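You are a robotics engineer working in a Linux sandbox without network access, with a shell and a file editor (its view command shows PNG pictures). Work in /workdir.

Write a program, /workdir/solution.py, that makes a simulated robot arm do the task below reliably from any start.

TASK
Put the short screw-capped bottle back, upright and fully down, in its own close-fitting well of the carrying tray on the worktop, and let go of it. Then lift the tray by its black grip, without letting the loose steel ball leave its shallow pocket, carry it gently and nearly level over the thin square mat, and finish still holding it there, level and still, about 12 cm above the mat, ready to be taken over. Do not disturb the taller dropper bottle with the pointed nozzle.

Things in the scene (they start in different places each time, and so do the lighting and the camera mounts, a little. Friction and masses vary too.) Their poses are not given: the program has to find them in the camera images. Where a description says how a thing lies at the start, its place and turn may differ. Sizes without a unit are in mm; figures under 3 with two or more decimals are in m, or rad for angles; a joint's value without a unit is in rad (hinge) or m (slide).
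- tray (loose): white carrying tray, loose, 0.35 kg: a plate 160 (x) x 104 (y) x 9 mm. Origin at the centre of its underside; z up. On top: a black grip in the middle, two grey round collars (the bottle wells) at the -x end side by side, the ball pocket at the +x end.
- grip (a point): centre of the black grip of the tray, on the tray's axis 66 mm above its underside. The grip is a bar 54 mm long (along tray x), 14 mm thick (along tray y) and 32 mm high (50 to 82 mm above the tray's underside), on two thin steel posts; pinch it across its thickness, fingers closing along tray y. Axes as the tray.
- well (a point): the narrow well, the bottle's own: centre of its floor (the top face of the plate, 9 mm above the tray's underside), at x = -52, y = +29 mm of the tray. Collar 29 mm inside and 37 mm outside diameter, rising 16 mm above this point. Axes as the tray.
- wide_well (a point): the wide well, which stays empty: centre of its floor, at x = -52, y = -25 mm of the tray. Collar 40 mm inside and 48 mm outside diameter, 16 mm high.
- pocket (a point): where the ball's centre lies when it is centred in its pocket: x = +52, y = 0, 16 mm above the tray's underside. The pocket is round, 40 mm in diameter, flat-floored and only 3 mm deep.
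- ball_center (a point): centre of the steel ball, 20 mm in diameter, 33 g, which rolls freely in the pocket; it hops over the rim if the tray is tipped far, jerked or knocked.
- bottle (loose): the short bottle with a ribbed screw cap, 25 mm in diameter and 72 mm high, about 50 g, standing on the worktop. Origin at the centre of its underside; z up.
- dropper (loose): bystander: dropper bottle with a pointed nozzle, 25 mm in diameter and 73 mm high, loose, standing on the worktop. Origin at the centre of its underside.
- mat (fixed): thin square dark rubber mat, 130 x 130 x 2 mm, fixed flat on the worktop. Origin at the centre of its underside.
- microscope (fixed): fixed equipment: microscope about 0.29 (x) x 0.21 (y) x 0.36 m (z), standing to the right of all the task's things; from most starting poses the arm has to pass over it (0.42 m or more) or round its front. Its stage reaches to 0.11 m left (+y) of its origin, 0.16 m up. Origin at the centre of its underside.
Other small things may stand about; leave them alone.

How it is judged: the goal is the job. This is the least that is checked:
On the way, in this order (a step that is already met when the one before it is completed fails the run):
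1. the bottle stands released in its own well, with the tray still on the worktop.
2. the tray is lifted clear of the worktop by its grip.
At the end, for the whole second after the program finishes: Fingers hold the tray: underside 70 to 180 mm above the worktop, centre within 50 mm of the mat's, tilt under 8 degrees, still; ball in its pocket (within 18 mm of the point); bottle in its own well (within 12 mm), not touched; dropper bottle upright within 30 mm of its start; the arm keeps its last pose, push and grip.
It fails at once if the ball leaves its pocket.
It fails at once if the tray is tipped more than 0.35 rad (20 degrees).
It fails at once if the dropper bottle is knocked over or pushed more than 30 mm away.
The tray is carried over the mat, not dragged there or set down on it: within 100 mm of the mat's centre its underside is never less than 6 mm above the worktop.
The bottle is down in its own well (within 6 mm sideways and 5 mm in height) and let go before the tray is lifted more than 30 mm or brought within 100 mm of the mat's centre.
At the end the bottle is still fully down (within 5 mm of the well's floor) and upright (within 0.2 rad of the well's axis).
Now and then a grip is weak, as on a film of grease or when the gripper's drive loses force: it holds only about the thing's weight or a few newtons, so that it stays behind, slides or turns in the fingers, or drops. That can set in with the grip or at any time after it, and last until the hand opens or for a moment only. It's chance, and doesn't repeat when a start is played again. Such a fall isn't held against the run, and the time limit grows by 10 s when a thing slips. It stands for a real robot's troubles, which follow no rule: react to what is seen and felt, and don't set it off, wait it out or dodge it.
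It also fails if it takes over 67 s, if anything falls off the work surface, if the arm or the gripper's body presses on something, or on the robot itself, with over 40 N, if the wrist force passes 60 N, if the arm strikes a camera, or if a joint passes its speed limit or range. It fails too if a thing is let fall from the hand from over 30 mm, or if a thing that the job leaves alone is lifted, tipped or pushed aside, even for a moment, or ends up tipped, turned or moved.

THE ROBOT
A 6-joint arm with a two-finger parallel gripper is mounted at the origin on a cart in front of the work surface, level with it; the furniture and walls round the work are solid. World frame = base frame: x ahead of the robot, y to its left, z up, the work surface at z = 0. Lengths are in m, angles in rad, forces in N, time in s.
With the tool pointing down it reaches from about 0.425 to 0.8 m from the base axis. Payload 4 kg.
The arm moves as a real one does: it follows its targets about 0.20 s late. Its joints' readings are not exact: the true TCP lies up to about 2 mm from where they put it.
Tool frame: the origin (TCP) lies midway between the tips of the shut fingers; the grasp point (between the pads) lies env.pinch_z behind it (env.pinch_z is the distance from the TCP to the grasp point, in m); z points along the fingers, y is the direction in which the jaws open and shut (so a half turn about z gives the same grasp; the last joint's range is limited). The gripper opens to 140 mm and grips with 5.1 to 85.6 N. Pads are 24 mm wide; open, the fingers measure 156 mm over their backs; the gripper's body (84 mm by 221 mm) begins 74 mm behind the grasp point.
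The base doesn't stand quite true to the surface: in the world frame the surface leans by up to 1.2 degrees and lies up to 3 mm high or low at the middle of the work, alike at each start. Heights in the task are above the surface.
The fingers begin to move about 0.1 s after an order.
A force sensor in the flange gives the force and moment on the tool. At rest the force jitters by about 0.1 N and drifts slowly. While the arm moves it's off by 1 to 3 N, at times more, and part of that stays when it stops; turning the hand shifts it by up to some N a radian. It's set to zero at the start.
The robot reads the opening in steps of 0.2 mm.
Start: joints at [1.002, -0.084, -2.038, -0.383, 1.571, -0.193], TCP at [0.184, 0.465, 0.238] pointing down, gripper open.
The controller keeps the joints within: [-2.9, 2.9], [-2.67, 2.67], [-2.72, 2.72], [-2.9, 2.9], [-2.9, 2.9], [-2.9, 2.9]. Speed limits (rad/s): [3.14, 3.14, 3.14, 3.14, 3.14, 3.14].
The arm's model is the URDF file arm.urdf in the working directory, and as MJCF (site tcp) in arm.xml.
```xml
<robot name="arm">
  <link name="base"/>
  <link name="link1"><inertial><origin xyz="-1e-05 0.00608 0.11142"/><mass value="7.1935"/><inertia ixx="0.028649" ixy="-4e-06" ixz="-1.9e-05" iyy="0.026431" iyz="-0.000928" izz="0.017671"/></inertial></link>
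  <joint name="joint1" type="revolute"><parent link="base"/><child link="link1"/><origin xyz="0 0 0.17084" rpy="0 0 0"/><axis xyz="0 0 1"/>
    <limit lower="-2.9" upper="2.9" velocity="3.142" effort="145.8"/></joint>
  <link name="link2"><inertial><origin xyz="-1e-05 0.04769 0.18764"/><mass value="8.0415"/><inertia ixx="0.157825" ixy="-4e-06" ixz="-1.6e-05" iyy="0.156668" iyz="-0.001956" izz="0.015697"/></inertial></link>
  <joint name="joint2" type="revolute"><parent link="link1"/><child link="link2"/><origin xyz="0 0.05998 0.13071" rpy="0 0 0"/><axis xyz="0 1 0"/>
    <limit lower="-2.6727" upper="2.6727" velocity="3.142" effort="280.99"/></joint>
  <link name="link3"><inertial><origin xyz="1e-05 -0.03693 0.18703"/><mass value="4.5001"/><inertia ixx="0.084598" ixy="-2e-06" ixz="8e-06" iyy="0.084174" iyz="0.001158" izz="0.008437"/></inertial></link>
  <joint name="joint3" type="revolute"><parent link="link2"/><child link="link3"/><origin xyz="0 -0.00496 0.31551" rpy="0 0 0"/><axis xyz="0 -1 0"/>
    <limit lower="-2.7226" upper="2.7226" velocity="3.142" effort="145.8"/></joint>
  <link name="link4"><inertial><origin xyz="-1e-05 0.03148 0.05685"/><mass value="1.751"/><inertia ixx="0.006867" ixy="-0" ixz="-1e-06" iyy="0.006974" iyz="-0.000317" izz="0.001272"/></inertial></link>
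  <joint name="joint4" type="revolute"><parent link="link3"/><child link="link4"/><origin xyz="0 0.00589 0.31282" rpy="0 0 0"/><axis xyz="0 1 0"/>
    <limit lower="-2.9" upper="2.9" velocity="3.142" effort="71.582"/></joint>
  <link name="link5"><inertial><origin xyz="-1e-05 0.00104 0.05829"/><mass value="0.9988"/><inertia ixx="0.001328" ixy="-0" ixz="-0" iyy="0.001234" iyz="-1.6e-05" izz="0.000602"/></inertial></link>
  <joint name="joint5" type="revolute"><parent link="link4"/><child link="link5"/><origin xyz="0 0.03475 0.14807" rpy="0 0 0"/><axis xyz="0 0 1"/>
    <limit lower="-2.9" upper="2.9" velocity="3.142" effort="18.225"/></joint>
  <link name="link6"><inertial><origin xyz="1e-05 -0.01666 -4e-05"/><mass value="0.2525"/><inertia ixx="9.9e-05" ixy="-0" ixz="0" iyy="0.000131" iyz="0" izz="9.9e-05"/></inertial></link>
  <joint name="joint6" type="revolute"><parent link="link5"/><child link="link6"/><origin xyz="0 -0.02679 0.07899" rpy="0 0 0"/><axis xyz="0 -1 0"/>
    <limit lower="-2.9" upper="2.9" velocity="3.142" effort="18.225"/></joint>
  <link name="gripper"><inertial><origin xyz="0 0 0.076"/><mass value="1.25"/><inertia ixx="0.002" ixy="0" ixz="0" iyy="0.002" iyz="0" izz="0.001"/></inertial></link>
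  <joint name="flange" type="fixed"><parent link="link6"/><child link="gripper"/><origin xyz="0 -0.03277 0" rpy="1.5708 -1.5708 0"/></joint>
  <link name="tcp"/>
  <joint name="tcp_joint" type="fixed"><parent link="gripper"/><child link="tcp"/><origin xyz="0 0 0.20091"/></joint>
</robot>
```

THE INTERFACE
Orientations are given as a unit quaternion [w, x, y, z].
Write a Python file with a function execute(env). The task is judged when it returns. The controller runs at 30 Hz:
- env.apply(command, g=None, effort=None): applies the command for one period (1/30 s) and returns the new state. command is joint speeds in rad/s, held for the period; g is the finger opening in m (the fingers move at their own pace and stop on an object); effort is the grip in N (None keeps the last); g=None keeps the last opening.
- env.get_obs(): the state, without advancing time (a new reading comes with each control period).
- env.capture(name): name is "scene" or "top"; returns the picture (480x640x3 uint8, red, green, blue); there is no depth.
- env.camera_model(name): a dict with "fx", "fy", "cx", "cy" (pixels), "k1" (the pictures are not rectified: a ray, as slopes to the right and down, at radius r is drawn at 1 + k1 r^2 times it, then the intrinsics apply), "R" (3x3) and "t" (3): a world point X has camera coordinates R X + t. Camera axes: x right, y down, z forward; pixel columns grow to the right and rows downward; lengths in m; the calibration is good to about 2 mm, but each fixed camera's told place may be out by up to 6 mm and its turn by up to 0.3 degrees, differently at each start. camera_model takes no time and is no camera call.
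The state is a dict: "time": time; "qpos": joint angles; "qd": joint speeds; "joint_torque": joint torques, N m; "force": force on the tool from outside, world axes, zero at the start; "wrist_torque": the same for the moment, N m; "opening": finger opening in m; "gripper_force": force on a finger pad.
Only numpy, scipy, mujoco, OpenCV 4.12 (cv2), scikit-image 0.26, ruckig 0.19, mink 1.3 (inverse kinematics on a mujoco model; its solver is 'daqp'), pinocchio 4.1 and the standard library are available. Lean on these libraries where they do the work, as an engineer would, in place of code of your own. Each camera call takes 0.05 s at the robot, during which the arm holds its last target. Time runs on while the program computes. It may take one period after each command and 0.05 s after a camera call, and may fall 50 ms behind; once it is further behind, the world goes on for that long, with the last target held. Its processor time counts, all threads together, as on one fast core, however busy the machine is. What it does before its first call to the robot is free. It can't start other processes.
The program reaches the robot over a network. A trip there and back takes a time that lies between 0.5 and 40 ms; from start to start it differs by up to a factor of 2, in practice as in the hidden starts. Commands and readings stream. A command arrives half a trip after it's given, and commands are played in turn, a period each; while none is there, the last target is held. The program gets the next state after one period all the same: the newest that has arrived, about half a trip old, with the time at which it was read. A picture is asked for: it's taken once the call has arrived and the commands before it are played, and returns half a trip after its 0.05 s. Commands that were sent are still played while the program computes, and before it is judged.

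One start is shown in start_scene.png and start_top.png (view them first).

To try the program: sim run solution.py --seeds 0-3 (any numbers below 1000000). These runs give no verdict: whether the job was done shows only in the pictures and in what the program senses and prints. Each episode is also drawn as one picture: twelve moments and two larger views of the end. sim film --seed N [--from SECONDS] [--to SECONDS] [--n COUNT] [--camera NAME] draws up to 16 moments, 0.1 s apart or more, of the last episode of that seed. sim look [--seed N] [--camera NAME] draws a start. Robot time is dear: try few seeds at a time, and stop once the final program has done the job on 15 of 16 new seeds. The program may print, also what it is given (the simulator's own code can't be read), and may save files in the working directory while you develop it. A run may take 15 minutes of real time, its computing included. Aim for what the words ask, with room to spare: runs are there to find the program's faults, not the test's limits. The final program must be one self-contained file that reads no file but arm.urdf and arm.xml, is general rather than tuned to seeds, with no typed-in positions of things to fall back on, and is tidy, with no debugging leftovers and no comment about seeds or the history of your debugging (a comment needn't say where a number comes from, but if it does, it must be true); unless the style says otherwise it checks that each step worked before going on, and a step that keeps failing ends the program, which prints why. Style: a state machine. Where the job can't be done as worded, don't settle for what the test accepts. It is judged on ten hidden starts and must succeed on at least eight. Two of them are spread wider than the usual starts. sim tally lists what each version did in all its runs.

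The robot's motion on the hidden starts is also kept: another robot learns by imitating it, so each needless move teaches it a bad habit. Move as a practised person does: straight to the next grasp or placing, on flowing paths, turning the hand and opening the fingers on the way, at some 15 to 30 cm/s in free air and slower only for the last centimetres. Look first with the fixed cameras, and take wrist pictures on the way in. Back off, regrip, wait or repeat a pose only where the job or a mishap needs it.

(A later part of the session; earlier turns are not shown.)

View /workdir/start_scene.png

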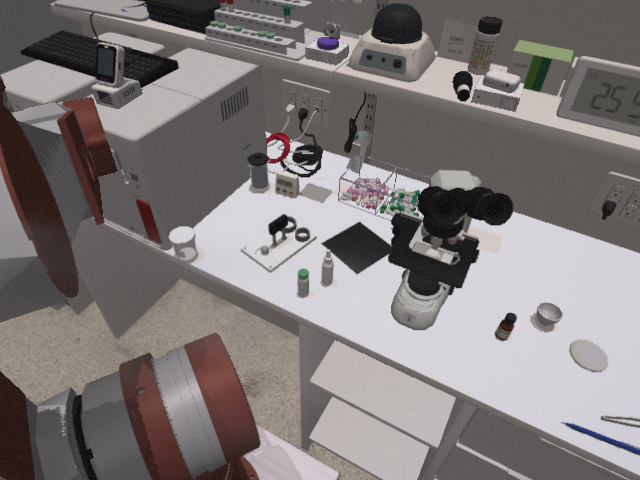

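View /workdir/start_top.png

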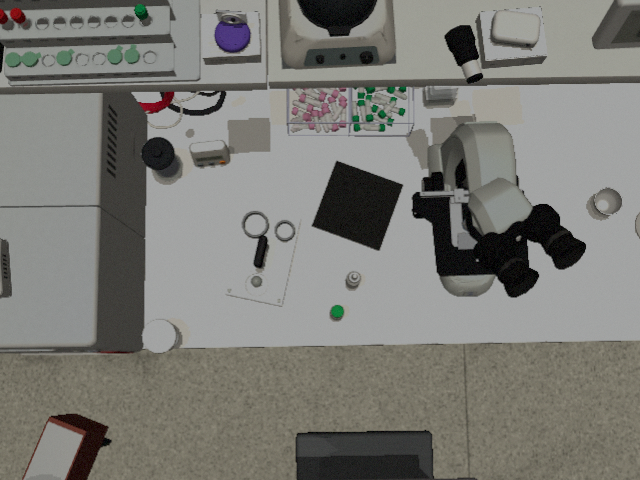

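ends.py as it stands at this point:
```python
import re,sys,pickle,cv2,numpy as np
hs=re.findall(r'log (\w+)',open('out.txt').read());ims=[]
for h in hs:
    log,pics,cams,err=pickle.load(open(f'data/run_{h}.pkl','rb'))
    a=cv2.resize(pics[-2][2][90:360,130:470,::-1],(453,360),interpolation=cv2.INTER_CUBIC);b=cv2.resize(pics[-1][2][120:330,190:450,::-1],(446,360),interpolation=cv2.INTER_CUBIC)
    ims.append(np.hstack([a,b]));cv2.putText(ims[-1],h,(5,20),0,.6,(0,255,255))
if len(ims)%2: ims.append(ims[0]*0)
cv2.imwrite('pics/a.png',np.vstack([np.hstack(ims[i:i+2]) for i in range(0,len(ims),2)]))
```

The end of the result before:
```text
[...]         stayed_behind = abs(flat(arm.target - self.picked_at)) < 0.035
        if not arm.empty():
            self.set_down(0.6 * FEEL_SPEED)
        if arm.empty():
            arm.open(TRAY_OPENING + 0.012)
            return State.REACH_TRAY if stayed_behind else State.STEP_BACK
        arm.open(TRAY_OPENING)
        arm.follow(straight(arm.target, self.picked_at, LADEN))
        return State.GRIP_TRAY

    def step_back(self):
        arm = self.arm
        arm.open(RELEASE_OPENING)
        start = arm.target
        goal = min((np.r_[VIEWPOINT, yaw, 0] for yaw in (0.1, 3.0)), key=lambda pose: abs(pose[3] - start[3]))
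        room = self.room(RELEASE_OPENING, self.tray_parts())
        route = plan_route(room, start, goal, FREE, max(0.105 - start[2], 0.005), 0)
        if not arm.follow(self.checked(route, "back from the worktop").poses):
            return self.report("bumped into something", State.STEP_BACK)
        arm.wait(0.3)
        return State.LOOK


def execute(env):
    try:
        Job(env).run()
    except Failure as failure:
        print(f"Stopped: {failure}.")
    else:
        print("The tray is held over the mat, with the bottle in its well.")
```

```bash
cd /workdir && cat out.txt; python ends.py; ls -t data/run_* | wc -l; cat lg.py
```

View /workdir/pics/a.png

```text
seed 3: ran (37.72 s, 0.78 s of it while the program computed)
  peaks (forces smoothed over 0.04 s; joint_speed as a share of its limit): {'wrist_N': 9.4, 'joint_speed': 0.68}
  printed:
      look: base [455.42  -2.26  -2.53] axis [0. 0. 1.] rest 0.0
    5.0 s: the bottle is not held firmly; will put the bottle down for a new grip
      look: base [484.8   84.75  10.45] axis [-0.27  0.96  0.  ] rest 0.0
      touch 0.0 width 24.0
      look: base [455.35 -36.3   10.04] axis [-0.07  1.    0.  ] rest 0.0
      touch 15.2 width 24.2
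    23.6 s: the bottle met the collar; will lower the bottle into the well
      touch 15.9 width 24.2
    24.6 s: the bottle met the collar; will lower the bottle into the well
      touch 15.8 width 24.2
    25.8 s: the bottle met the collar; will lower the bottle into the well
      touch 15.7 width 24.2
    26.9 s: the bottle met the collar; will lower the bottle into the well
      touch 0.7 width 24.2
    31.4 s: the tray is not held firmly; will put the tray down for a new grip
      touch 1.2 width 13.7
    DONE
    look@0.0 reach_bottle@0.1 grip_bottle@3.2 carry_bottle@3.7 put_bottle_back@5.0 step_back@5.3 look@7.6 reach_bottle@7.7 grip_bottle@9.9 carry_bottle@10.4 leave_bottle@12.7 step_back@14.0 look@16.6 reach_bottle@16.7 grip_bottle@18.9 carry_bottle@19.4 insert@22.8 reach_tray@28.6 grip_tray@30.5 carry_tray@30.9 put_tray_back@31.4 grip_tray@32.6 carry_tray@33.0
    log 31db24 cam [ 4.03 -0.89 -1.37 -1.51 -0.28 -2.94] 10
seed 8: ran (34.19 s, 0.52 s of it while the program computed)
  peaks (forces smoothed over 0.04 s; joint_speed as a share of its limit): {'wrist_N': 6.0, 'joint_speed': 0.62}
  printed:
      look: base [453.04 -13.54  -2.57] axis [0. 0. 1.] rest 0.0
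    5.1 s: the bottle is not held firmly; will put the bottle down for a new grip
      look: base [521.44 115.5   10.86] axis [0.16 0.99 0.  ] rest 0.0
      touch 0.1 width 24.0
      look: base [451.45 157.62  10.21] axis [-0.01 -1.    0.  ] rest 0.0
      touch 0.1 width 23.9
    DONE
    look@0.0 reach_bottle@0.1 grip_bottle@3.2 carry_bottle@3.7 put_bottle_back@5.1 step_back@5.5 look@7.7 reach_bottle@7.8 grip_bottle@11.8 carry_bottle@12.2 leave_bottle@15.9 step_back@17.2 look@19.7 reach_bottle@19.7 grip_bottle@21.8 carry_bottle@22.3 insert@25.8 reach_tray@27.3 grip_tray@29.2 carry_tray@29.6
    log 95a227 cam [-0.28 -1.21  1.32 -0.94  2.27 -2.9 ] 11
seed 15: ran (29.54 s, 0.62 s of it while the program computed)
  peaks (forces smoothed over 0.04 s; joint_speed as a share of its limit): {'wrist_N': 6.37, 'joint_speed': 0.73}
  printed:
      look: base [500.6   77.28  -2.08] axis [0. 0. 1.] rest 0.0
    4.8 s: the bottle is not held firmly; will put the bottle down for a new grip
      look: base [465.91 181.91  10.34] axis [-0.87  0.5   0.  ] rest 0.0
      touch -0.3 width 23.9
      look: base [480.54 179.42  -1.89] axis [0. 0. 1.] rest 0.0
      touch -0.1 width 23.9
    DONE
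    look@0.0 reach_bottle@0.1 grip_bottle@3.1 carry_bottle@3.5 put_bottle_back@4.8 step_back@5.2 look@7.2 reach_bottle@7.3 grip_bottle@10.6 carry_bottle@11.1 leave_bottle@13.6 step_back@14.9 look@17.2 reach_bottle@17.2 grip_bottle@19.1 carry_bottle@19.6 insert@21.6 reach_tray@23.1 grip_tray@25.0 carry_tray@25.4
    log 4e480c cam [-3.28 -3.19 -2.21 -3.55  0.89 -2.07] 11
seed 12: ran (23.42 s, 0.74 s of it while the program computed)
  peaks (forces smoothed over 0.04 s; joint_speed as a share of its limit): {'wrist_N': 6.34, 'joint_speed': 0.64}
  printed:
      look: base [527.48  35.81  -2.06] axis [0. 0. 1.] rest 0.0
    5.2 s: the bottle is not held firmly; will put the bottle down for a new grip
      look: base [577.29 130.48  10.92] axis [-0.57  0.82  0.  ] rest 0.0
      touch 0.5 width 24.0
    DONE
    look@0.0 reach_bottle@0.1 grip_bottle@3.2 carry_bottle@3.7 put_bottle_back@5.2 step_back@5.6 look@8.0 reach_bottle@8.0 grip_bottle@10.2 carry_bottle@10.6 insert@14.8 reach_tray@16.3 grip_tray@18.2 carry_tray@18.6
    log 91696d cam [-2.49  3.18  3.73  3.76 -1.23  1.06] 6
seed 3 drawn, picture: /workdir/pics/film_59_3.png
seed 8 drawn, picture: /workdir/pics/film_59_8.png
seed 12 drawn, picture: /workdir/pics/film_59_12.png
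seed 15 drawn, picture: /workdir/pics/film_59_15.png
4 run
16
import pickle,sys,numpy as np,solution as S
np.set_printoptions(precision=2,suppress=True,linewidth=200)
log,pics,cams,err=pickle.load(open(f'data/run_{sys.argv[1]}.pkl','rb'));K=S.Kinematics(.0115)
a=list(map(float,sys.argv[2:]))
for t0,t1,n in zip(a[::3],a[1::3],a[2::3]):
  for tag,v,g,e,o,tg in [l for l in log if t0<=l[4]['time']<=t1][::int(n)]:
    print('%.2f %-12s'%(o['time'],tag[:12]),(K.pose(o['qpos']+S.JOINT_OFFSETS)[:3]*1e3).round(1),'tz %.1f g %.1f op %.2f gf %.1f'%(tg[2]*1e3,g*1e3,o['opening']*1e3,o['gripper_force']),o['force'],o['wrist_torque'])
  print()
```

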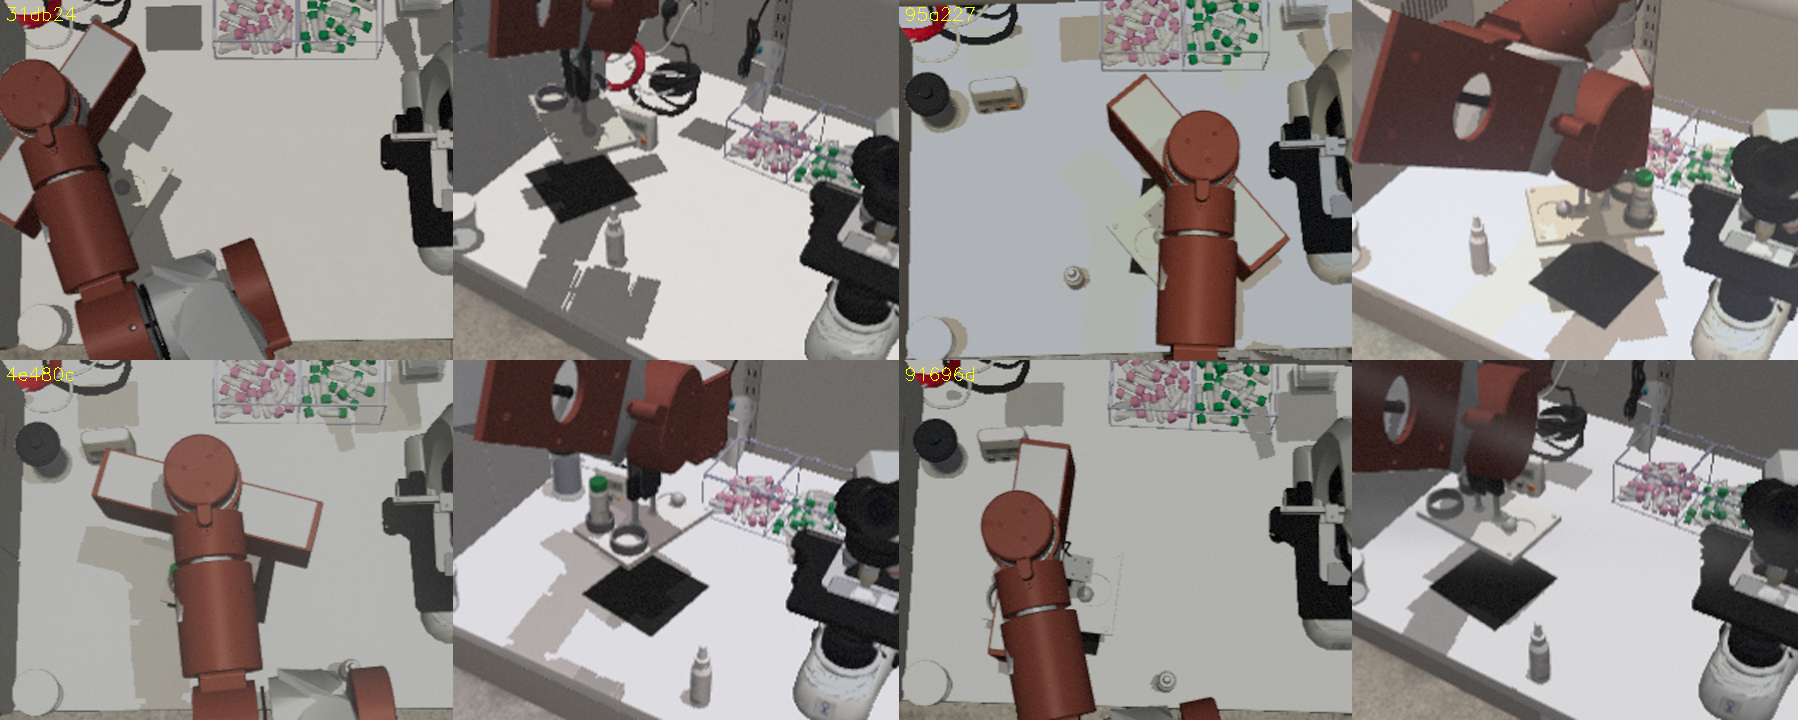

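```bash
cd /workdir && cat > wt.py <<'E'
import glob,pickle,numpy as np,solution as S
np.set_printoptions(precision=2,suppress=True,linewidth=200)
import matplotlib
E
cat > wt.py <<'E'
import glob,pickle,numpy as np,solution as S,cv2
np.set_printoptions(precision=2,suppress=True,linewidth=200)
K=S.Kinematics(.0115);ims=[]
for f in sorted(glob.glob('data/run_*.pkl')):
    log,pics,cams,err=pickle.load(open(f,'rb'))
    idx=[i for i,l in enumerate(log) if l[0]=='carry_tray']
    if not idx: continue
    i0=idx[-1]
    while log[i0-1][0]=='carry_tray': i0-=1
    F=np.array([l[4]['force'] for l in log]);M=np.array([l[4]['wrist_torque'] for l in log]);gf=np.array([l[4]['gripper_force'] for l in log])
    z=np.array([K.pose(l[4]['qpos']+S.JOINT_OFFSETS)[2] for l in log])
    j=i0
    while log[j-1][0]=='grip_tray': j-=1
    print(f[9:15],'open',F[j+3:j+6,2].mean().round(1),'closed',F[i0-2:i0+1,2].mean().round(1),'lift',(F[i0:i0+60:5,2]-F[j+3:j+6,2].mean()).round(1),'end',(F[-5:,2].mean()-F[j+3:j+6,2].mean()).round(1),'gf min',gf[i0:].min().round(1))
E
OMP_NUM_THREADS=1 python wt.py; python lg.py 31db24 30.3 33.6 1
```

```text
088820 open 0.4 closed 2.3 lift [ 2.5  4.9 -0.8 -5.1 -4.5 -4.2 -4.4 -4.2 -4.8 -3.8 -3.6 -5.4] end -4.4 gf min 60.0
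151496 open -0.1 closed 1.0 lift [ 0.5  2.2 -0.8 -4.3 -4.1 -4.  -4.  -3.4 -3.2 -5.1 -3.3 -3.4] end -3.6 gf min 60.0
171e2f open 0.3 closed 0.6 lift [ 1.4  2.4 -0.3 -4.9 -3.3 -3.8 -4.9 -4.9 -4.7 -4.6 -5.  -4.7] end -4.3 gf min 59.9
259c72 open -0.3 closed 1.8 lift [ 2.3  2.3  0.  -6.8 -4.6 -6.5 -4.4 -5.2 -5.2 -4.9 -4.2 -6. ] end -4.9 gf min 60.0
289298 open -0.0 closed 1.2 lift [ 2.5  3.3 -0.5 -6.6 -4.9 -3.7 -4.6 -4.5 -4.6 -4.5 -4.5 -5. ] end -4.2 gf min 60.0
31db24 open -0.3 closed -0.0 lift [ 1.2  1.6 -1.9 -6.3 -5.8 -6.6 -5.3 -5.  -5.5 -4.7 -5.1 -4.6] end -5.4 gf min 60.0
32b2ec open 0.0 closed 0.7 lift [ 1.4  2.5 -0.3 -5.8 -4.8 -5.3 -3.8 -4.2 -3.4 -2.8 -4.1 -4.6] end -4.2 gf min 60.0
380dcd open -0.2 closed 1.8 lift [ 1.1  4.7 -0.3 -5.8 -5.2 -4.2 -4.  -4.2 -3.8 -4.1 -3.7 -3.8] end -4.1 gf min 59.9
4e480c open 0.2 closed 1.3 lift [ 2.   3.5 -0.6 -6.4 -5.6 -5.6 -5.2 -4.  -6.  -4.5 -5.  -3.9] end -4.7 gf min 60.0
571a7e open 0.1 closed 1.7 lift [ 1.7  1.4 -2.2 -5.7 -5.2 -4.  -5.  -4.2 -4.8 -5.6 -4.7 -5. ] end -4.7 gf min 60.0
6789ca open 0.1 closed 0.6 lift [ 0.8  2.5 -1.3 -5.1 -3.9 -4.  -4.3 -4.5 -4.7 -4.7 -3.9 -4.5] end -4.7 gf min 59.9
90279f open 0.3 closed 0.9 lift [ 0.9  3.5 -0.3 -6.  -4.7 -4.7 -5.6 -4.6 -5.5 -5.5 -4.8 -4.4] end -5.0 gf min 60.0
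91696d open 0.2 closed 2.1 lift [ 2.3  4.3  0.4 -6.5 -5.6 -4.7 -5.4 -6.3 -5.7 -5.  -5.  -5. ] end -5.5 gf min 59.9
95a227 open -0.6 closed 0.4 lift [ 1.9  2.5  0.3 -5.1 -3.9 -3.3 -3.8 -3.8 -2.8 -2.8 -3.9 -3.9] end -3.7 gf min 55.8
b0154d open -0.1 closed 0.7 lift [ 0.8  2.4 -1.3 -7.  -6.  -5.8 -4.4 -5.7 -4.8 -4.9 -5.1 -5.7] end -5.2 gf min 59.9
ff8346 open 0.3 closed 1.5 lift [ 2.1  3.2 -0.3 -7.2 -6.4 -6.4 -5.4 -5.3 -4.4 -4.9 -5.1 -5.5] end -5.1 gf min 60.0
30.32 reach_tray   [594.6  89.   96.5] tz 73.8 g 36.0 op 36.08 gf 0.0 [-2.69 -3.86  0.65] [-0.05  0.04  0.01]
30.35 reach_tray   [594.4  89.   92.4] tz 69.4 g 36.0 op 36.08 gf 0.0 [-3.   -3.11  1.03] [-0.05  0.04  0.01]
30.38 reach_tray   [594.   89.1  87.8] tz 65.8 g 36.0 op 36.08 gf 0.0 [-2.98 -3.13  0.01] [-0.05  0.05 -0.  ]
30.42 reach_tray   [593.6  89.1  83.2] tz 63.2 g 36.0 op 36.08 gf 0.0 [-2.16 -3.96 -0.9 ] [-0.05  0.05 -0.  ]
30.45 reach_tray   [593.2  89.1  78.8] tz 61.6 g 36.0 op 36.08 gf 0.0 [-1.76 -3.26 -1.  ] [-0.05  0.05  0.  ]
30.48 reach_tray   [592.9  89.1  74.8] tz 60.8 g 36.0 op 36.08 gf 0.0 [-2.73 -3.17 -2.12] [-0.06  0.06 -0.01]
30.52 reach_tray   [592.6  89.2  71.3] tz 60.5 g 36.0 op 36.08 gf 0.0 [-2.76 -2.15 -1.78] [-0.06  0.07 -0.01]
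30.55 grip_tray    [592.5  89.3  68.6] tz 60.4 g 33.0 op 36.08 gf 0.0 [-2.12 -2.99 -1.49] [-0.05  0.06 -0.01]
30.58 grip_tray    [592.5  89.4  66.6] tz 60.4 g 30.0 op 36.08 gf 0.0 [-2.4  -2.75 -0.92] [-0.04  0.06 -0.01]
30.62 grip_tray    [592.7  89.5  65.1] tz 60.4 g 27.0 op 36.08 gf 0.0 [-2.66 -2.92 -0.86] [-0.05  0.06 -0.  ]
30.65 grip_tray    [592.9  89.5  64.2] tz 60.4 g 24.0 op 34.59 gf 0.0 [-2.53 -2.63 -0.23] [-0.06  0.06 -0.  ]
30.68 grip_tray    [593.1  89.5  63.5] tz 60.4 g 21.0 op 32.38 gf 0.0 [-2.36 -2.35 -0.48] [-0.06  0.05 -0.  ]
30.72 grip_tray    [593.3  89.5  63.1] tz 60.4 g 18.0 op 29.79 gf 0.0 [-2.65 -2.16  0.29] [-0.05  0.05 -0.  ]
30.75 grip_tray    [593.4  89.6  62.7] tz 60.4 g 15.0 op 27.01 gf 0.0 [-2.32 -2.35  0.02] [-0.06  0.05 -0.  ]
30.78 grip_tray    [593.5  89.6  62.4] tz 60.4 g 12.0 op 24.05 gf 0.0 [-2.39 -2.18  0.18] [-0.05  0.05  0.  ]
30.82 grip_tray    [593.5  89.6  62.2] tz 60.4 g 9.0 op 21.09 gf 0.0 [-2.32 -2.12 -0.06] [-0.05  0.06 -0.01]
30.85 grip_tray    [593.5  89.5  61.9] tz 60.4 g 0.0 op 18.13 gf 0.0 [-2.68 -2.46 -0.03] [-0.05  0.05 -0.  ]
30.88 grip_tray    [593.4  89.5  61.7] tz 60.4 g 0.0 op 15.17 gf 0.0 [-2.33 -2.48  0.25] [-0.06  0.06 -0.  ]
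30.92 grip_tray    [593.4  89.6  61.7] tz 60.4 g 0.0 op 13.69 gf 60.0 [-3.85 -2.27  2.09] [-0.04  0.36 -0.01]
30.95 carry_tray   [593.5  89.6  61.6] tz 60.4 g 0.0 op 13.69 gf 60.0 [-4.26 -2.18  2.9 ] [-0.07  0.46 -0.01]
30.98 carry_tray   [593.5  89.6  61.6] tz 60.4 g 0.0 op 13.69 gf 60.0 [-4.42 -2.28  3.  ] [-0.04  0.46  0.  ]
31.02 carry_tray   [593.6  89.6  61.6] tz 60.4 g 0.0 op 13.69 gf 60.0 [-4.5  -2.14  3.42] [-0.05  0.51 -0.  ]
31.05 carry_tray   [593.7  89.6  61.7] tz 60.5 g 0.0 op 13.69 gf 60.0 [-4.45 -2.33  4.09] [-0.06  0.54 -0.  ]
31.08 carry_tray   [593.7  89.6  61.6] tz 60.6 g 0.0 op 13.69 gf 60.0 [-4.51 -2.26  4.45] [-0.06  0.58  0.  ]
31.12 carry_tray   [593.7  89.6  61.6] tz 60.9 g 0.0 op 13.69 gf 60.0 [-4.81 -2.38  4.5 ] [-0.06  0.57  0.  ]
31.15 carry_tray   [593.7  89.6  61.6] tz 61.4 g 0.0 op 13.69 gf 60.0 [-4.26 -2.15  4.44] [-0.05  0.55 -0.  ]
31.18 carry_tray   [593.7  89.6  61.6] tz 62.1 g 0.0 op 13.69 gf 60.0 [-4.07 -2.08  4.27] [-0.05  0.49  0.  ]
31.22 carry_tray   [593.7  89.6  61.6] tz 63.1 g 0.0 op 13.69 gf 60.0 [-3.44 -1.98  4.12] [-0.05  0.27  0.01]
31.25 carry_tray   [593.7  89.6  61.6] tz 64.4 g 0.0 op 13.69 gf 60.0 [-0.69 -1.68  1.56] [-0.03 -0.32  0.01]
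31.28 carry_tray   [593.3  89.5  61.6] tz 66.1 g 0.0 op 13.69 gf 60.0 [-1.37 -1.58  0.27] [-0.03 -0.31 -0.01]
31.32 carry_tray   [592.6  89.4  61.6] tz 68.2 g 0.0 op 13.69 gf 60.0 [-1.51 -2.76 -2.2 ] [-0.12 -0.4   0.02]
31.35 carry_tray   [591.8  89.4  61.8] tz 70.7 g 0.0 op 13.69 gf 60.0 [-2.04 -2.55 -4.23] [ 0.   -0.26 -0.02]
31.38 carry_tray   [591.   89.4  62.3] tz 73.6 g 0.0 op 13.69 gf 60.0 [-1.59 -1.88 -6.37] [-0.05  0.04 -0.  ]
31.42 carry_tray   [590.2  89.4  63.1] tz 76.8 g 0.0 op 13.69 gf 60.0 [-3.09 -2.55 -6.88] [-0.11  0.13 -0.  ]
31.45 put_tray_bac [590.1  89.5  64.7] tz 55.7 g 0.0 op 13.69 gf 60.0 [-4.48 -2.48 -6.93] [-0.02  0.51 -0.  ]
31.48 put_tray_bac [591.7  89.6  66.8] tz 55.7 g 0.0 op 13.69 gf 60.0 [-3.07 -2.18 -3.57] [-0.15  0.13 -0.  ]
31.52 put_tray_bac [593.6  89.8  67.5] tz 58.1 g 0.0 op 13.69 gf 60.0 [ 0.4  -0.54 -1.64] [ 0.16 -0.42  0.  ]
31.55 put_tray_bac [593.6  89.3  66.1] tz 60.1 g 0.0 op 13.69 gf 60.0 [-0.75 -2.02 -2.8 ] [-0.07 -0.24 -0.01]
31.58 put_tray_bac [592.3  88.8  63.3] tz 61.7 g 0.0 op 13.69 gf 60.0 [-1.39 -3.52 -4.75] [-0.15 -0.09 -0.01]
31.62 put_tray_bac [591.3  88.7  61.6] tz 63.1 g 0.0 op 13.69 gf 60.0 [-2.3  -3.18  2.71] [-0.1  -0.22  0.01]
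31.65 put_tray_bac [591.6  88.9  61.9] tz 64.3 g 0.0 op 13.69 gf 60.0 [-1.53 -2.36 -2.76] [-0.1  -0.09 -0.  ]
31.68 put_tray_bac [591.3  89.2  61.7] tz 65.2 g 0.0 op 13.69 gf 60.0 [-2.54 -1.9  -3.8 ] [ 0.02 -0.08 -0.03]
31.72 put_tray_bac [591.1  89.2  61.6] tz 66.0 g 0.0 op 13.69 gf 60.0 [-1.96 -2.24 -4.24] [ 0.1  -0.23 -0.  ]
31.75 put_tray_bac [591.   89.   61.9] tz 66.8 g 0.0 op 13.69 gf 60.0 [-1.75 -2.74 -5.06] [-0.04 -0.02 -0.01]
31.78 put_tray_bac [590.7  88.9  62.1] tz 67.4 g 0.0 op 13.69 gf 60.0 [-2.7  -3.19 -5.77] [-0.17  0.08 -0.  ]
31.82 put_tray_bac [590.5  89.   62.5] tz 65.6 g 0.0 op 13.69 gf 60.0 [-3.06 -2.44 -6.1 ] [-0.03  0.15  0.  ]
31.85 put_tray_bac [590.8  89.2  63.2] tz 64.2 g 0.0 op 13.69 gf 60.0 [-3.03 -2.59 -6.34] [-0.08  0.18  0.  ]
31.88 put_tray_bac [591.6  89.4  64. ] tz 63.0 g 0.0 op 13.69 gf 60.0 [-2.36 -1.75 -5.15] [ 0.01  0.   -0.  ]
31.92 put_tray_bac [592.2  89.4  64.5] tz 62.2 g 0.0 op 13.69 gf 60.0 [-1.6  -1.76 -5.71] [-0.01 -0.02 -0.  ]
31.95 put_tray_bac [592.5  89.2  64.5] tz 61.5 g 0.0 op 13.69 gf 60.0 [-2.06 -2.6  -5.17] [-0.11  0.06 -0.01]
31.98 put_tray_bac [592.7  89.2  64.2] tz 61.1 g 0.0 op 13.69 gf 60.0 [-1.75 -2.29 -4.97] [-0.08 -0.01 -0.  ]
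32.02 put_tray_bac [592.8  89.3  63.6] tz 60.8 g 0.0 op 13.69 gf 60.0 [-2.2  -1.94 -5.31] [-0.06  0.02  0.  ]
32.05 put_tray_bac [592.6  89.5  62.9] tz 60.6 g 0.0 op 13.69 gf 60.0 [-2.33 -1.88 -5.63] [-0.02  0.04 -0.  ]
32.08 put_tray_bac [592.5  89.5  62.1] tz 60.5 g 0.0 op 13.69 gf 60.0 [-2.85 -2.3  -6.05] [-0.02  0.07  0.  ]
32.12 put_tray_bac [592.5  89.4  61.6] tz 60.2 g 0.0 op 13.69 gf 60.0 [-1.77 -2.43 -4.59] [-0.03 -0.22  0.01]
32.15 put_tray_bac [592.9  89.4  61.6] tz 60.0 g 0.0 op 13.69 gf 60.0 [-2.46 -2.49 -4.56] [-0.06  0.03  0.01]
32.18 put_tray_bac [593.2  89.4  61.6] tz 59.7 g 0.0 op 13.69 gf 60.0 [-3.41 -2.13 -2.61] [-0.03  0.3  -0.01]
32.22 put_tray_bac [593.5  89.4  61.6] tz 59.4 g 0.0 op 13.69 gf 60.0 [-3.83 -2.53 -0.41] [-0.05  0.45 -0.01]
32.25 put_tray_bac [593.7  89.4  61.6] tz 63.8 g 0.0 op 13.69 gf 60.0 [-3.59 -2.37  0.25] [-0.03  0.49  0.  ]
32.28 put_tray_bac [593.7  89.4  61.6] tz 61.6 g 36.0 op 13.69 gf 60.0 [-2.69 -2.18 -2.01] [-0.01  0.23  0.01]
32.32 put_tray_bac [593.7  89.4  61.6] tz 61.6 g 36.0 op 13.69 gf 60.0 [-2.46 -2.48 -1.69] [-0.04  0.19 -0.01]
32.35 put_tray_bac [593.7  89.4  61.6] tz 61.6 g 36.0 op 13.69 gf 60.0 [-2.09 -2.31 -2.09] [-0.04  0.04 -0.  ]
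32.38 put_tray_bac [593.7  89.4  61.7] tz 61.6 g 36.0 op 16.28 gf 0.0 [-3.03 -2.57 -0.85] [-0.06  0.07 -0.01]
32.42 put_tray_bac [593.8  89.4  62. ] tz 61.6 g 36.0 op 21.27 gf 0.0 [-2.7  -2.5   0.06] [-0.06  0.04  0.  ]
32.45 put_tray_bac [593.9  89.4  62.1] tz 61.6 g 36.0 op 27.56 gf 0.0 [-2.57 -2.64 -0.17] [-0.05  0.04 -0.  ]
32.48 put_tray_bac [593.8  89.4  62.2] tz 61.6 g 36.0 op 31.82 gf 0.0 [-2.7  -2.64 -0.63] [-0.06  0.06 -0.  ]
32.52 put_tray_bac [593.7  89.5  62.1] tz 61.6 g 36.0 op 33.85 gf 0.0 [-3.02 -2.55 -0.6 ] [-0.06  0.06  0.  ]
32.55 put_tray_bac [593.6  89.5  62. ] tz 61.4 g 36.0 op 34.96 gf 0.0 [-3.01 -2.67 -0.83] [-0.06  0.07  0.  ]
32.58 put_tray_bac [593.6  89.5  62. ] tz 61.0 g 36.0 op 35.52 gf 0.0 [-2.76 -2.54 -0.85] [-0.05  0.06 -0.01]
32.62 put_tray_bac [593.6  89.5  62.1] tz 60.6 g 36.0 op 35.70 gf 0.0 [-2.7  -2.67 -0.4 ] [-0.07  0.06 -0.  ]
32.65 put_tray_bac [593.6  89.5  62.1] tz 60.4 g 36.0 op 35.89 gf 0.0 [-2.96 -2.67 -0.39] [-0.06  0.05 -0.  ]
32.68 grip_tray    [593.6  89.5  62. ] tz 60.4 g 33.0 op 35.89 gf 0.0 [-2.69 -2.49 -0.17] [-0.06  0.06  0.01]
32.72 grip_tray    [593.6  89.5  62. ] tz 60.4 g 30.0 op 35.89 gf 0.0 [-3.06 -2.56 -0.36] [-0.06  0.06 -0.  ]
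32.75 grip_tray    [593.6  89.5  61.9] tz 60.4 g 27.0 op 36.08 gf 0.0 [-2.87 -2.26 -0.07] [-0.05  0.04 -0.  ]
32.78 grip_tray    [593.5  89.5  61.7] tz 60.4 g 24.0 op 34.59 gf 0.0 [-2.97 -2.63 -0.09] [-0.06  0.06  0.  ]
32.82 grip_tray    [593.5  89.5  61.6] tz 60.4 g 21.0 op 32.38 gf 0.0 [-2.63 -2.43 -0.38] [-0.05  0.06  0.  ]
32.85 grip_tray    [593.5  89.5  61.4] tz 60.4 g 18.0 op 29.79 gf 0.0 [-2.88 -2.6  -0.42] [-0.06  0.05  0.  ]
32.88 grip_tray    [593.4  89.5  61.3] tz 60.4 g 15.0 op 27.01 gf 0.0 [-2.62 -2.67 -0.52] [-0.06  0.05 -0.  ]
32.92 grip_tray    [593.4  89.5  61.1] tz 60.4 g 12.0 op 24.05 gf 0.0 [-2.6  -2.51 -0.07] [-0.06  0.05 -0.  ]
32.95 grip_tray    [593.3  89.5  61. ] tz 60.4 g 9.0 op 21.09 gf 0.0 [-2.39 -2.67 -0.07] [-0.05  0.05  0.  ]
32.98 grip_tray    [593.2  89.5  60.9] tz 60.4 g 0.0 op 18.13 gf 0.0 [-2.54 -2.42 -0.44] [-0.05  0.04  0.  ]
33.02 grip_tray    [593.2  89.5  60.8] tz 60.4 g 0.0 op 15.17 gf 0.0 [-2.77 -2.34 -0.07] [-0.06  0.05  0.  ]
33.05 grip_tray    [593.3  89.4  60.9] tz 60.4 g 0.0 op 13.69 gf 60.0 [-2.23 -2.33 -0.97] [-0.11 -0.03 -0.01]
33.08 carry_tray   [593.2  89.4  60.8] tz 60.4 g 0.0 op 13.69 gf 60.0 [-2.94 -2.29  0.89] [-0.12  0.14  0.  ]
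33.12 carry_tray   [593.3  89.4  60.9] tz 60.4 g 0.0 op 13.69 gf 60.0 [-2.8  -2.37  1.09] [-0.19  0.1  -0.01]
33.15 carry_tray   [593.3  89.4  60.9] tz 60.4 g 0.0 op 13.69 gf 60.0 [-3.31 -2.47  1.1 ] [-0.13  0.21 -0.01]
33.18 carry_tray   [593.3  89.4  60.9] tz 60.5 g 0.0 op 13.69 gf 60.0 [-3.26 -2.2   1.31] [-0.14  0.21 -0.  ]
33.22 carry_tray   [593.3  89.4  60.9] tz 60.6 g 0.0 op 13.69 gf 60.0 [-3.37 -2.52  0.97] [-0.18  0.16 -0.01]
33.25 carry_tray   [593.3  89.4  60.9] tz 60.9 g 0.0 op 13.69 gf 60.0 [-3.04 -2.15  1.25] [-0.15  0.16 -0.  ]
33.28 carry_tray   [593.3  89.4  60.9] tz 61.4 g 0.0 op 13.69 gf 60.0 [-2.93 -2.24  1.33] [-0.15  0.15  0.01]
33.32 carry_tray   [593.3  89.4  60.9] tz 62.1 g 0.0 op 13.69 gf 60.0 [-2.77 -2.51  1.33] [-0.18  0.12 -0.  ]
33.35 carry_tray   [593.3  89.4  60.9] tz 63.1 g 0.0 op 13.69 gf 60.0 [-1.2  -2.6  -0.23] [-0.16 -0.26 -0.  ]
33.38 carry_tray   [593.1  89.5  60.9] tz 64.4 g 0.0 op 13.69 gf 60.0 [-1.15 -2.32 -1.37] [-0.13 -0.32 -0.01]
33.42 carry_tray   [592.6  89.4  60.9] tz 66.1 g 0.0 op 13.69 gf 60.0 [-1.48 -3.08 -2.19] [-0.17 -0.32  0.02]
33.45 carry_tray   [592.1  89.6  61.1] tz 68.2 g 0.0 op 13.69 gf 60.0 [-1.68 -2.91 -4.09] [-0.05 -0.19 -0.02]
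33.48 carry_tray   [591.4  89.7  61.4] tz 70.7 g 0.0 op 13.69 gf 60.0 [-2.97 -2.41 -5.86] [-0.01  0.01 -0.  ]
33.52 carry_tray   [590.7  89.7  62. ] tz 73.6 g 0.0 op 13.69 gf 60.0 [-2.58 -2.66 -6.39] [-0.08  0.11  0.  ]
33.55 carry_tray   [590.3  89.7  63.3] tz 76.8 g 0.0 op 13.69 gf 60.0 [-2.6  -2.87 -6.55] [-0.02  0.15  0.  ]
33.58 carry_tray   [590.4  89.6  65.4] tz 80.5 g 0.0 op 13.69 gf 60.0 [-2.35 -2.62 -6.57] [-0.08  0.08  0.  ]
```

```bash
cd /workdir && cat > wt2.py <<'E'
import glob,pickle,numpy as np,solution as S,cv2
np.set_printoptions(precision=2,suppress=True,linewidth=220)
K=S.Kinematics(.0115)
for f in sorted(glob.glob('data/run_*.pkl')):
    log,pics,cams,err=pickle.load(open(f,'rb'))
    tags=[l[0] for l in log];gf=np.array([l[4]['gripper_force'] for l in log]);F=np.array([l[4]['force'] for l in log])
    op=np.array([l[4]['opening'] for l in log])*1e3
    ch=np.array([np.linalg.norm(F[i]-np.median(F[i-8:i-2],axis=0)) if i>8 else 0 for i in range(len(F))])
    print(f[9:15],{t:round(max(c for c,u in zip(ch,tags) if u==t),1) for t in dict.fromkeys(tags)})
    for i in range(1,len(log)):
        if tags[i].startswith('put') and tags[i-1]!=tags[i]:
            print('    ',tags[i],'t %.1f'%log[i][4]['time'],'gf',gf[i-5:i+25:2].round(1),'op',op[i-5:i+25:6].round(1))
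E
OMP_NUM_THREADS=1 python wt2.py | sed 's/np.float64//g'
```

```text
088820 {'reach_bottle': (2.8), 'grip_bottle': (1.6), 'carry_bottle': (4.9), 'insert': (4.7), 'reach_tray': (2.8), 'grip_tray': (3.5), 'carry_tray': (9.5)}
151496 {'reach_bottle': (2.8), 'grip_bottle': (1.4), 'carry_bottle': (4.0), 'step_back': (4.2), 'insert': (3.8), 'reach_tray': (3.5), 'grip_tray': (3.5), 'carry_tray': (6.1)}
171e2f {'reach_bottle': (3.1), 'grip_bottle': (2.6), 'carry_bottle': (6.9), 'insert': (4.1), 'reach_tray': (3.1), 'grip_tray': (2.6), 'carry_tray': (6.7)}
259c72 {'reach_bottle': (2.7), 'grip_bottle': (1.8), 'carry_bottle': (6.9), 'insert': (4.7), 'reach_tray': (3.3), 'grip_tray': (2.3), 'carry_tray': (8.9)}
289298 {'reach_bottle': (2.7), 'grip_bottle': (1.3), 'carry_bottle': (7.1), 'insert': (5.7), 'reach_tray': (4.3), 'grip_tray': (1.6), 'carry_tray': (8.2)}
31db24 {'reach_bottle': (3.2), 'grip_bottle': (1.5), 'carry_bottle': (7.0), 'put_bottle_back': (1.7), 'step_back': (3.3), 'leave_bottle': (6.1), 'insert': (7.8), 'reach_tray': (3.1), 'grip_tray': (2.6), 'carry_tray': (10.8), 'put_tray_back': (8.3)}
     put_bottle_back t 5.0 gf [0. 0. 0. 0. 0. 0. 0. 0. 0. 0. 0. 0. 0. 0. 0.] op [29.  30.   2.2  0.6 27.9]
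     put_tray_back t 31.4 gf [60. 60. 60. 60. 60. 60. 60. 60. 60. 60. 60. 60. 60. 60. 60.] op [13.7 13.7 13.7 13.7 13.7]
32b2ec {'reach_bottle': (3.7), 'grip_bottle': (1.7), 'carry_bottle': (8.1), 'insert': (13.8), 'put_bottle_back': (7.8), 'step_back': (4.6), 'reach_tray': (3.9), 'grip_tray': (1.5), 'carry_tray': (7.3)}
     put_bottle_back t 17.8 gf [16. 16. 16. 16. 16. 16. 16. 16. 16. 16. 16. 16. 16. 16. 16.] op [23.9 23.9 23.9 23.9 23.9]
380dcd {'reach_bottle': (3.2), 'grip_bottle': (1.7), 'carry_bottle': (6.7), 'insert': (5.4), 'reach_tray': (3.0), 'grip_tray': (3.5), 'carry_tray': (9.5)}
4e480c {'reach_bottle': (3.6), 'grip_bottle': (1.8), 'carry_bottle': (6.9), 'put_bottle_back': (1.5), 'step_back': (6.5), 'leave_bottle': (6.9), 'insert': (4.1), 'reach_tray': (3.1), 'grip_tray': (1.8), 'carry_tray': (8.8)}
     put_bottle_back t 4.9 gf [0. 0. 0. 0. 0. 0. 0. 0. 0. 0. 0. 0. 0. 0. 0.] op [29.  30.   2.2  0.6 27.9]
571a7e {'reach_bottle': (3.1), 'grip_bottle': (1.7), 'carry_bottle': (6.4), 'insert': (5.5), 'reach_tray': (4.1), 'grip_tray': (1.6), 'carry_tray': (6.6)}
6789ca {'reach_bottle': (4.7), 'grip_bottle': (1.8), 'carry_bottle': (6.9), 'insert': (3.9), 'step_back': (4.1), 'reach_tray': (3.2), 'grip_tray': (1.6), 'carry_tray': (7.0)}
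90279f {'reach_bottle': (4.3), 'grip_bottle': (2.6), 'carry_bottle': (7.9), 'insert': (4.0), 'reach_tray': (2.6), 'grip_tray': (2.1), 'carry_tray': (8.7)}
91696d {'reach_bottle': (3.4), 'grip_bottle': (2.3), 'carry_bottle': (6.2), 'put_bottle_back': (1.6), 'step_back': (3.0), 'insert': (3.6), 'reach_tray': (3.2), 'grip_tray': (4.0), 'carry_tray': (9.4)}
     put_bottle_back t 5.2 gf [0. 0. 0. 0. 0. 0. 0. 0. 0. 0. 0. 0. 0. 0. 0.] op [29.  30.   2.2  0.6 27.9]
95a227 {'reach_bottle': (4.9), 'grip_bottle': (2.1), 'carry_bottle': (7.9), 'put_bottle_back': (1.5), 'step_back': (4.2), 'leave_bottle': (4.8), 'insert': (3.4), 'reach_tray': (3.5), 'grip_tray': (1.3), 'carry_tray': (6.7)}
     put_bottle_back t 5.2 gf [0. 0. 0. 0. 0. 0. 0. 0. 0. 0. 0. 0. 0. 0. 0.] op [29.  30.   2.2  0.6 27.9]
b0154d {'reach_bottle': (3.0), 'grip_bottle': (1.6), 'carry_bottle': (8.1), 'insert': (5.1), 'step_back': (4.8), 'reach_tray': (2.6), 'grip_tray': (1.6), 'carry_tray': (8.3)}
ff8346 {'reach_bottle': (3.1), 'grip_bottle': (1.8), 'carry_bottle': (5.8), 'insert': (13.1), 'put_bottle_back': (5.0), 'step_back': (4.0), 'reach_tray': (3.9), 'grip_tray': (1.3), 'carry_tray': (8.2)}
     put_bottle_back t 16.6 gf [16. 16. 16. 16. 16. 16. 16. 16. 16. 16. 16. 16. 16. 16. 16.] op [23.9 23.9 23.9 23.9 23.9]
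```

```bash
cd /workdir && cat > wt3.py <<'E'
import glob,pickle,numpy as np,solution as S,itertools
np.set_printoptions(precision=1,suppress=True,linewidth=220)
K=S.Kinematics(.0115)
for f in sorted(glob.glob('data/run_*.pkl')):
    log,pics,cams,err=pickle.load(open(f,'rb'))
    gf=np.array([l[4]['gripper_force'] for l in log]);op=np.array([l[4]['opening'] for l in log])*1e3
    bad=[i for i in range(6,len(log)) if log[i][2]==0 and log[i-5][2]==0 and gf[i]<.95*log[i][3] and gf[i-1]>.95*log[i][3]]
    for i in bad:
        print(f[9:15],log[i][0],'t %.2f'%log[i][4]['time'],'gf',gf[i-2:i+30],'\n   op',op[i-2:i+30:3],'z',np.array([K.pose(l[4]['qpos']+S.JOINT_OFFSETS)[2]*1e3 for l in log[i-2:i+30:3]]))
E
OMP_NUM_THREADS=1 python wt3.py; python lg.py 90279f 3.3 4.6 2 | cut -c1-130
```

```text
151496 carry_bottle t 3.39 gf [16.  16.   5.   2.9  2.5  2.5  2.4  2.4  2.4  2.4  2.4  2.4  0.   0.   0.   0.   0.   0.   0.   0.   0.   0.   0.   0.   0.   0.   0.   0.   0.   0.   0.   0. ] 
   op [23.9 24.2 24.2 24.2 26.8 34.8 35.9 35.9 36.1 36.1 36.1] z [52.8 52.1 52.  52.8 53.7 54.  54.1 54.9 60.1 73.3 94.8]
151496 carry_tray t 17.37 gf [60.  60.  30.2 25.6 24.6 24.3 24.3 24.3 24.3 24.3 24.3 24.3 24.3  0.   0.   0.   0.   0.   0.   0.   0.   0.   0.   0.   0.   0.   0.   0.   0.   0.   0.   0. ] 
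   op [13.7 13.9 13.9 13.9 13.9 27.6 35.  35.9 36.1 36.1 36.1] z [61.4 61.4 61.4 61.6 62.3 64.  63.8 64.2 67.2 78.1 97.7]
95a227 carry_tray t 29.79 gf [59.9 60.  56.8 56.  55.8 55.8 55.8 55.8 55.8 55.8 55.8 55.8 55.8 55.8 60.  60.  60.  60.  60.  60.  60.  60.  60.  60.  60.  60.  60.  60.  60.  60.  60.  60. ] 
   op [13.7 13.7 13.7 13.7 13.7 13.7 13.7 13.7 13.7 13.7 13.7] z [ 62.   62.   62.   62.3  65.3  74.4  86.9 101.  115.8 131.9 147.1]
3.32 grip_bottle  [459.3 -14.9  54.8] tz 51.5 g 31.0 op 42.37 gf 0.0 [ 8.47 -6.82  0.39] [-0.1  -0.07  0.22]
3.38 grip_bottle  [459.3 -14.9  53.9] tz 51.5 g 25.0 op 37.00 gf 0.0 [ 7.89 -6.17  0.74] [-0.1  -0.07  0.21]
3.45 grip_bottle  [459.2 -14.8  53.3] tz 51.5 g 19.0 op 31.08 gf 0.0 [ 8.39 -6.72  0.74] [-0.1  -0.06  0.21]
3.52 grip_bottle  [459.  -14.7  52.9] tz 51.5 g 0.0 op 25.16 gf 0.1 [ 8.07 -6.47  0.67] [-0.05 -0.11  0.21]
3.63 carry_bottle [459.1 -14.8  52.8] tz 51.5 g 0.0 op 23.87 gf 16.0 [ 7.6  -6.94  3.62] [-0.16  0.11  0.22]
3.70 carry_bottle [459.2 -14.8  52.8] tz 51.5 g 0.0 op 23.87 gf 16.0 [ 7.56 -6.99  5.17] [-0.19  0.18  0.21]
3.77 carry_bottle [459.2 -14.8  52.8] tz 52.4 g 0.0 op 23.87 gf 16.0 [ 7.42 -7.06  5.95] [-0.23  0.19  0.21]
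3.83 carry_bottle [459.1 -14.7  52.8] tz 55.8 g 0.0 op 23.87 gf 16.0 [ 7.77 -7.44  5.42] [-0.25  0.    0.22]
3.90 carry_bottle [457.7 -14.1  52.9] tz 62.8 g 0.0 op 23.87 gf 16.0 [ 8.02 -6.9  -0.95] [-0.1  -0.1   0.22]
3.97 carry_bottle [456.1 -13.6  55.2] tz 72.7 g 0.0 op 23.87 gf 16.0 [ 8.07 -6.11 -2.21] [-0.07 -0.03  0.22]
4.03 carry_bottle [456.2 -13.7  61.7] tz 83.8 g 0.0 op 23.87 gf 16.0 [ 8.49 -5.93 -1.22] [-0.11 -0.12  0.2 ]
4.10 carry_bottle [456.2 -13.5  69.9] tz 94.5 g 0.0 op 23.87 gf 16.0 [ 8.31 -6.42 -1.6 ] [-0.09 -0.07  0.21]
4.17 carry_bottle [456.7 -13.6  79.7] tz 103.1 g 0.0 op 23.87 gf 16.0 [ 8.35 -7.53 -1.43] [-0.11 -0.08  0.23]
4.23 carry_bottle [457.6 -13.4  89.4] tz 108.3 g 0.0 op 23.87 gf 16.0 [ 8.73 -7.24 -0.44] [-0.11 -0.07  0.2 ]
4.30 carry_bottle [459.3 -12.4  97.6] tz 110.2 g 0.0 op 23.87 gf 16.0 [ 7.36 -6.82 -0.11] [-0.14 -0.03  0.21]
4.37 carry_bottle [462.5 -10.1 103.1] tz 110.5 g 0.0 op 23.87 gf 16.0 [ 7.1  -6.88 -0.01] [-0.15 -0.    0.2 ]
4.43 carry_bottle [467.6  -6.2 106.3] tz 110.5 g 0.0 op 23.87 gf 16.0 [ 7.33 -6.73 -0.99] [-0.15  0.01  0.21]
4.50 carry_bottle [475.6  -0.5 108.4] tz 110.5 g 0.0 op 23.87 gf 16.0 [ 8.02 -6.98  0.61] [-0.13 -0.02  0.21]
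4.57 carry_bottle [485.3   6.6 109.3] tz 110.5 g 0.0 op 23.87 gf 16.0 [ 8.36 -4.41  0.04] [-0.12 -0.05  0.21]
```

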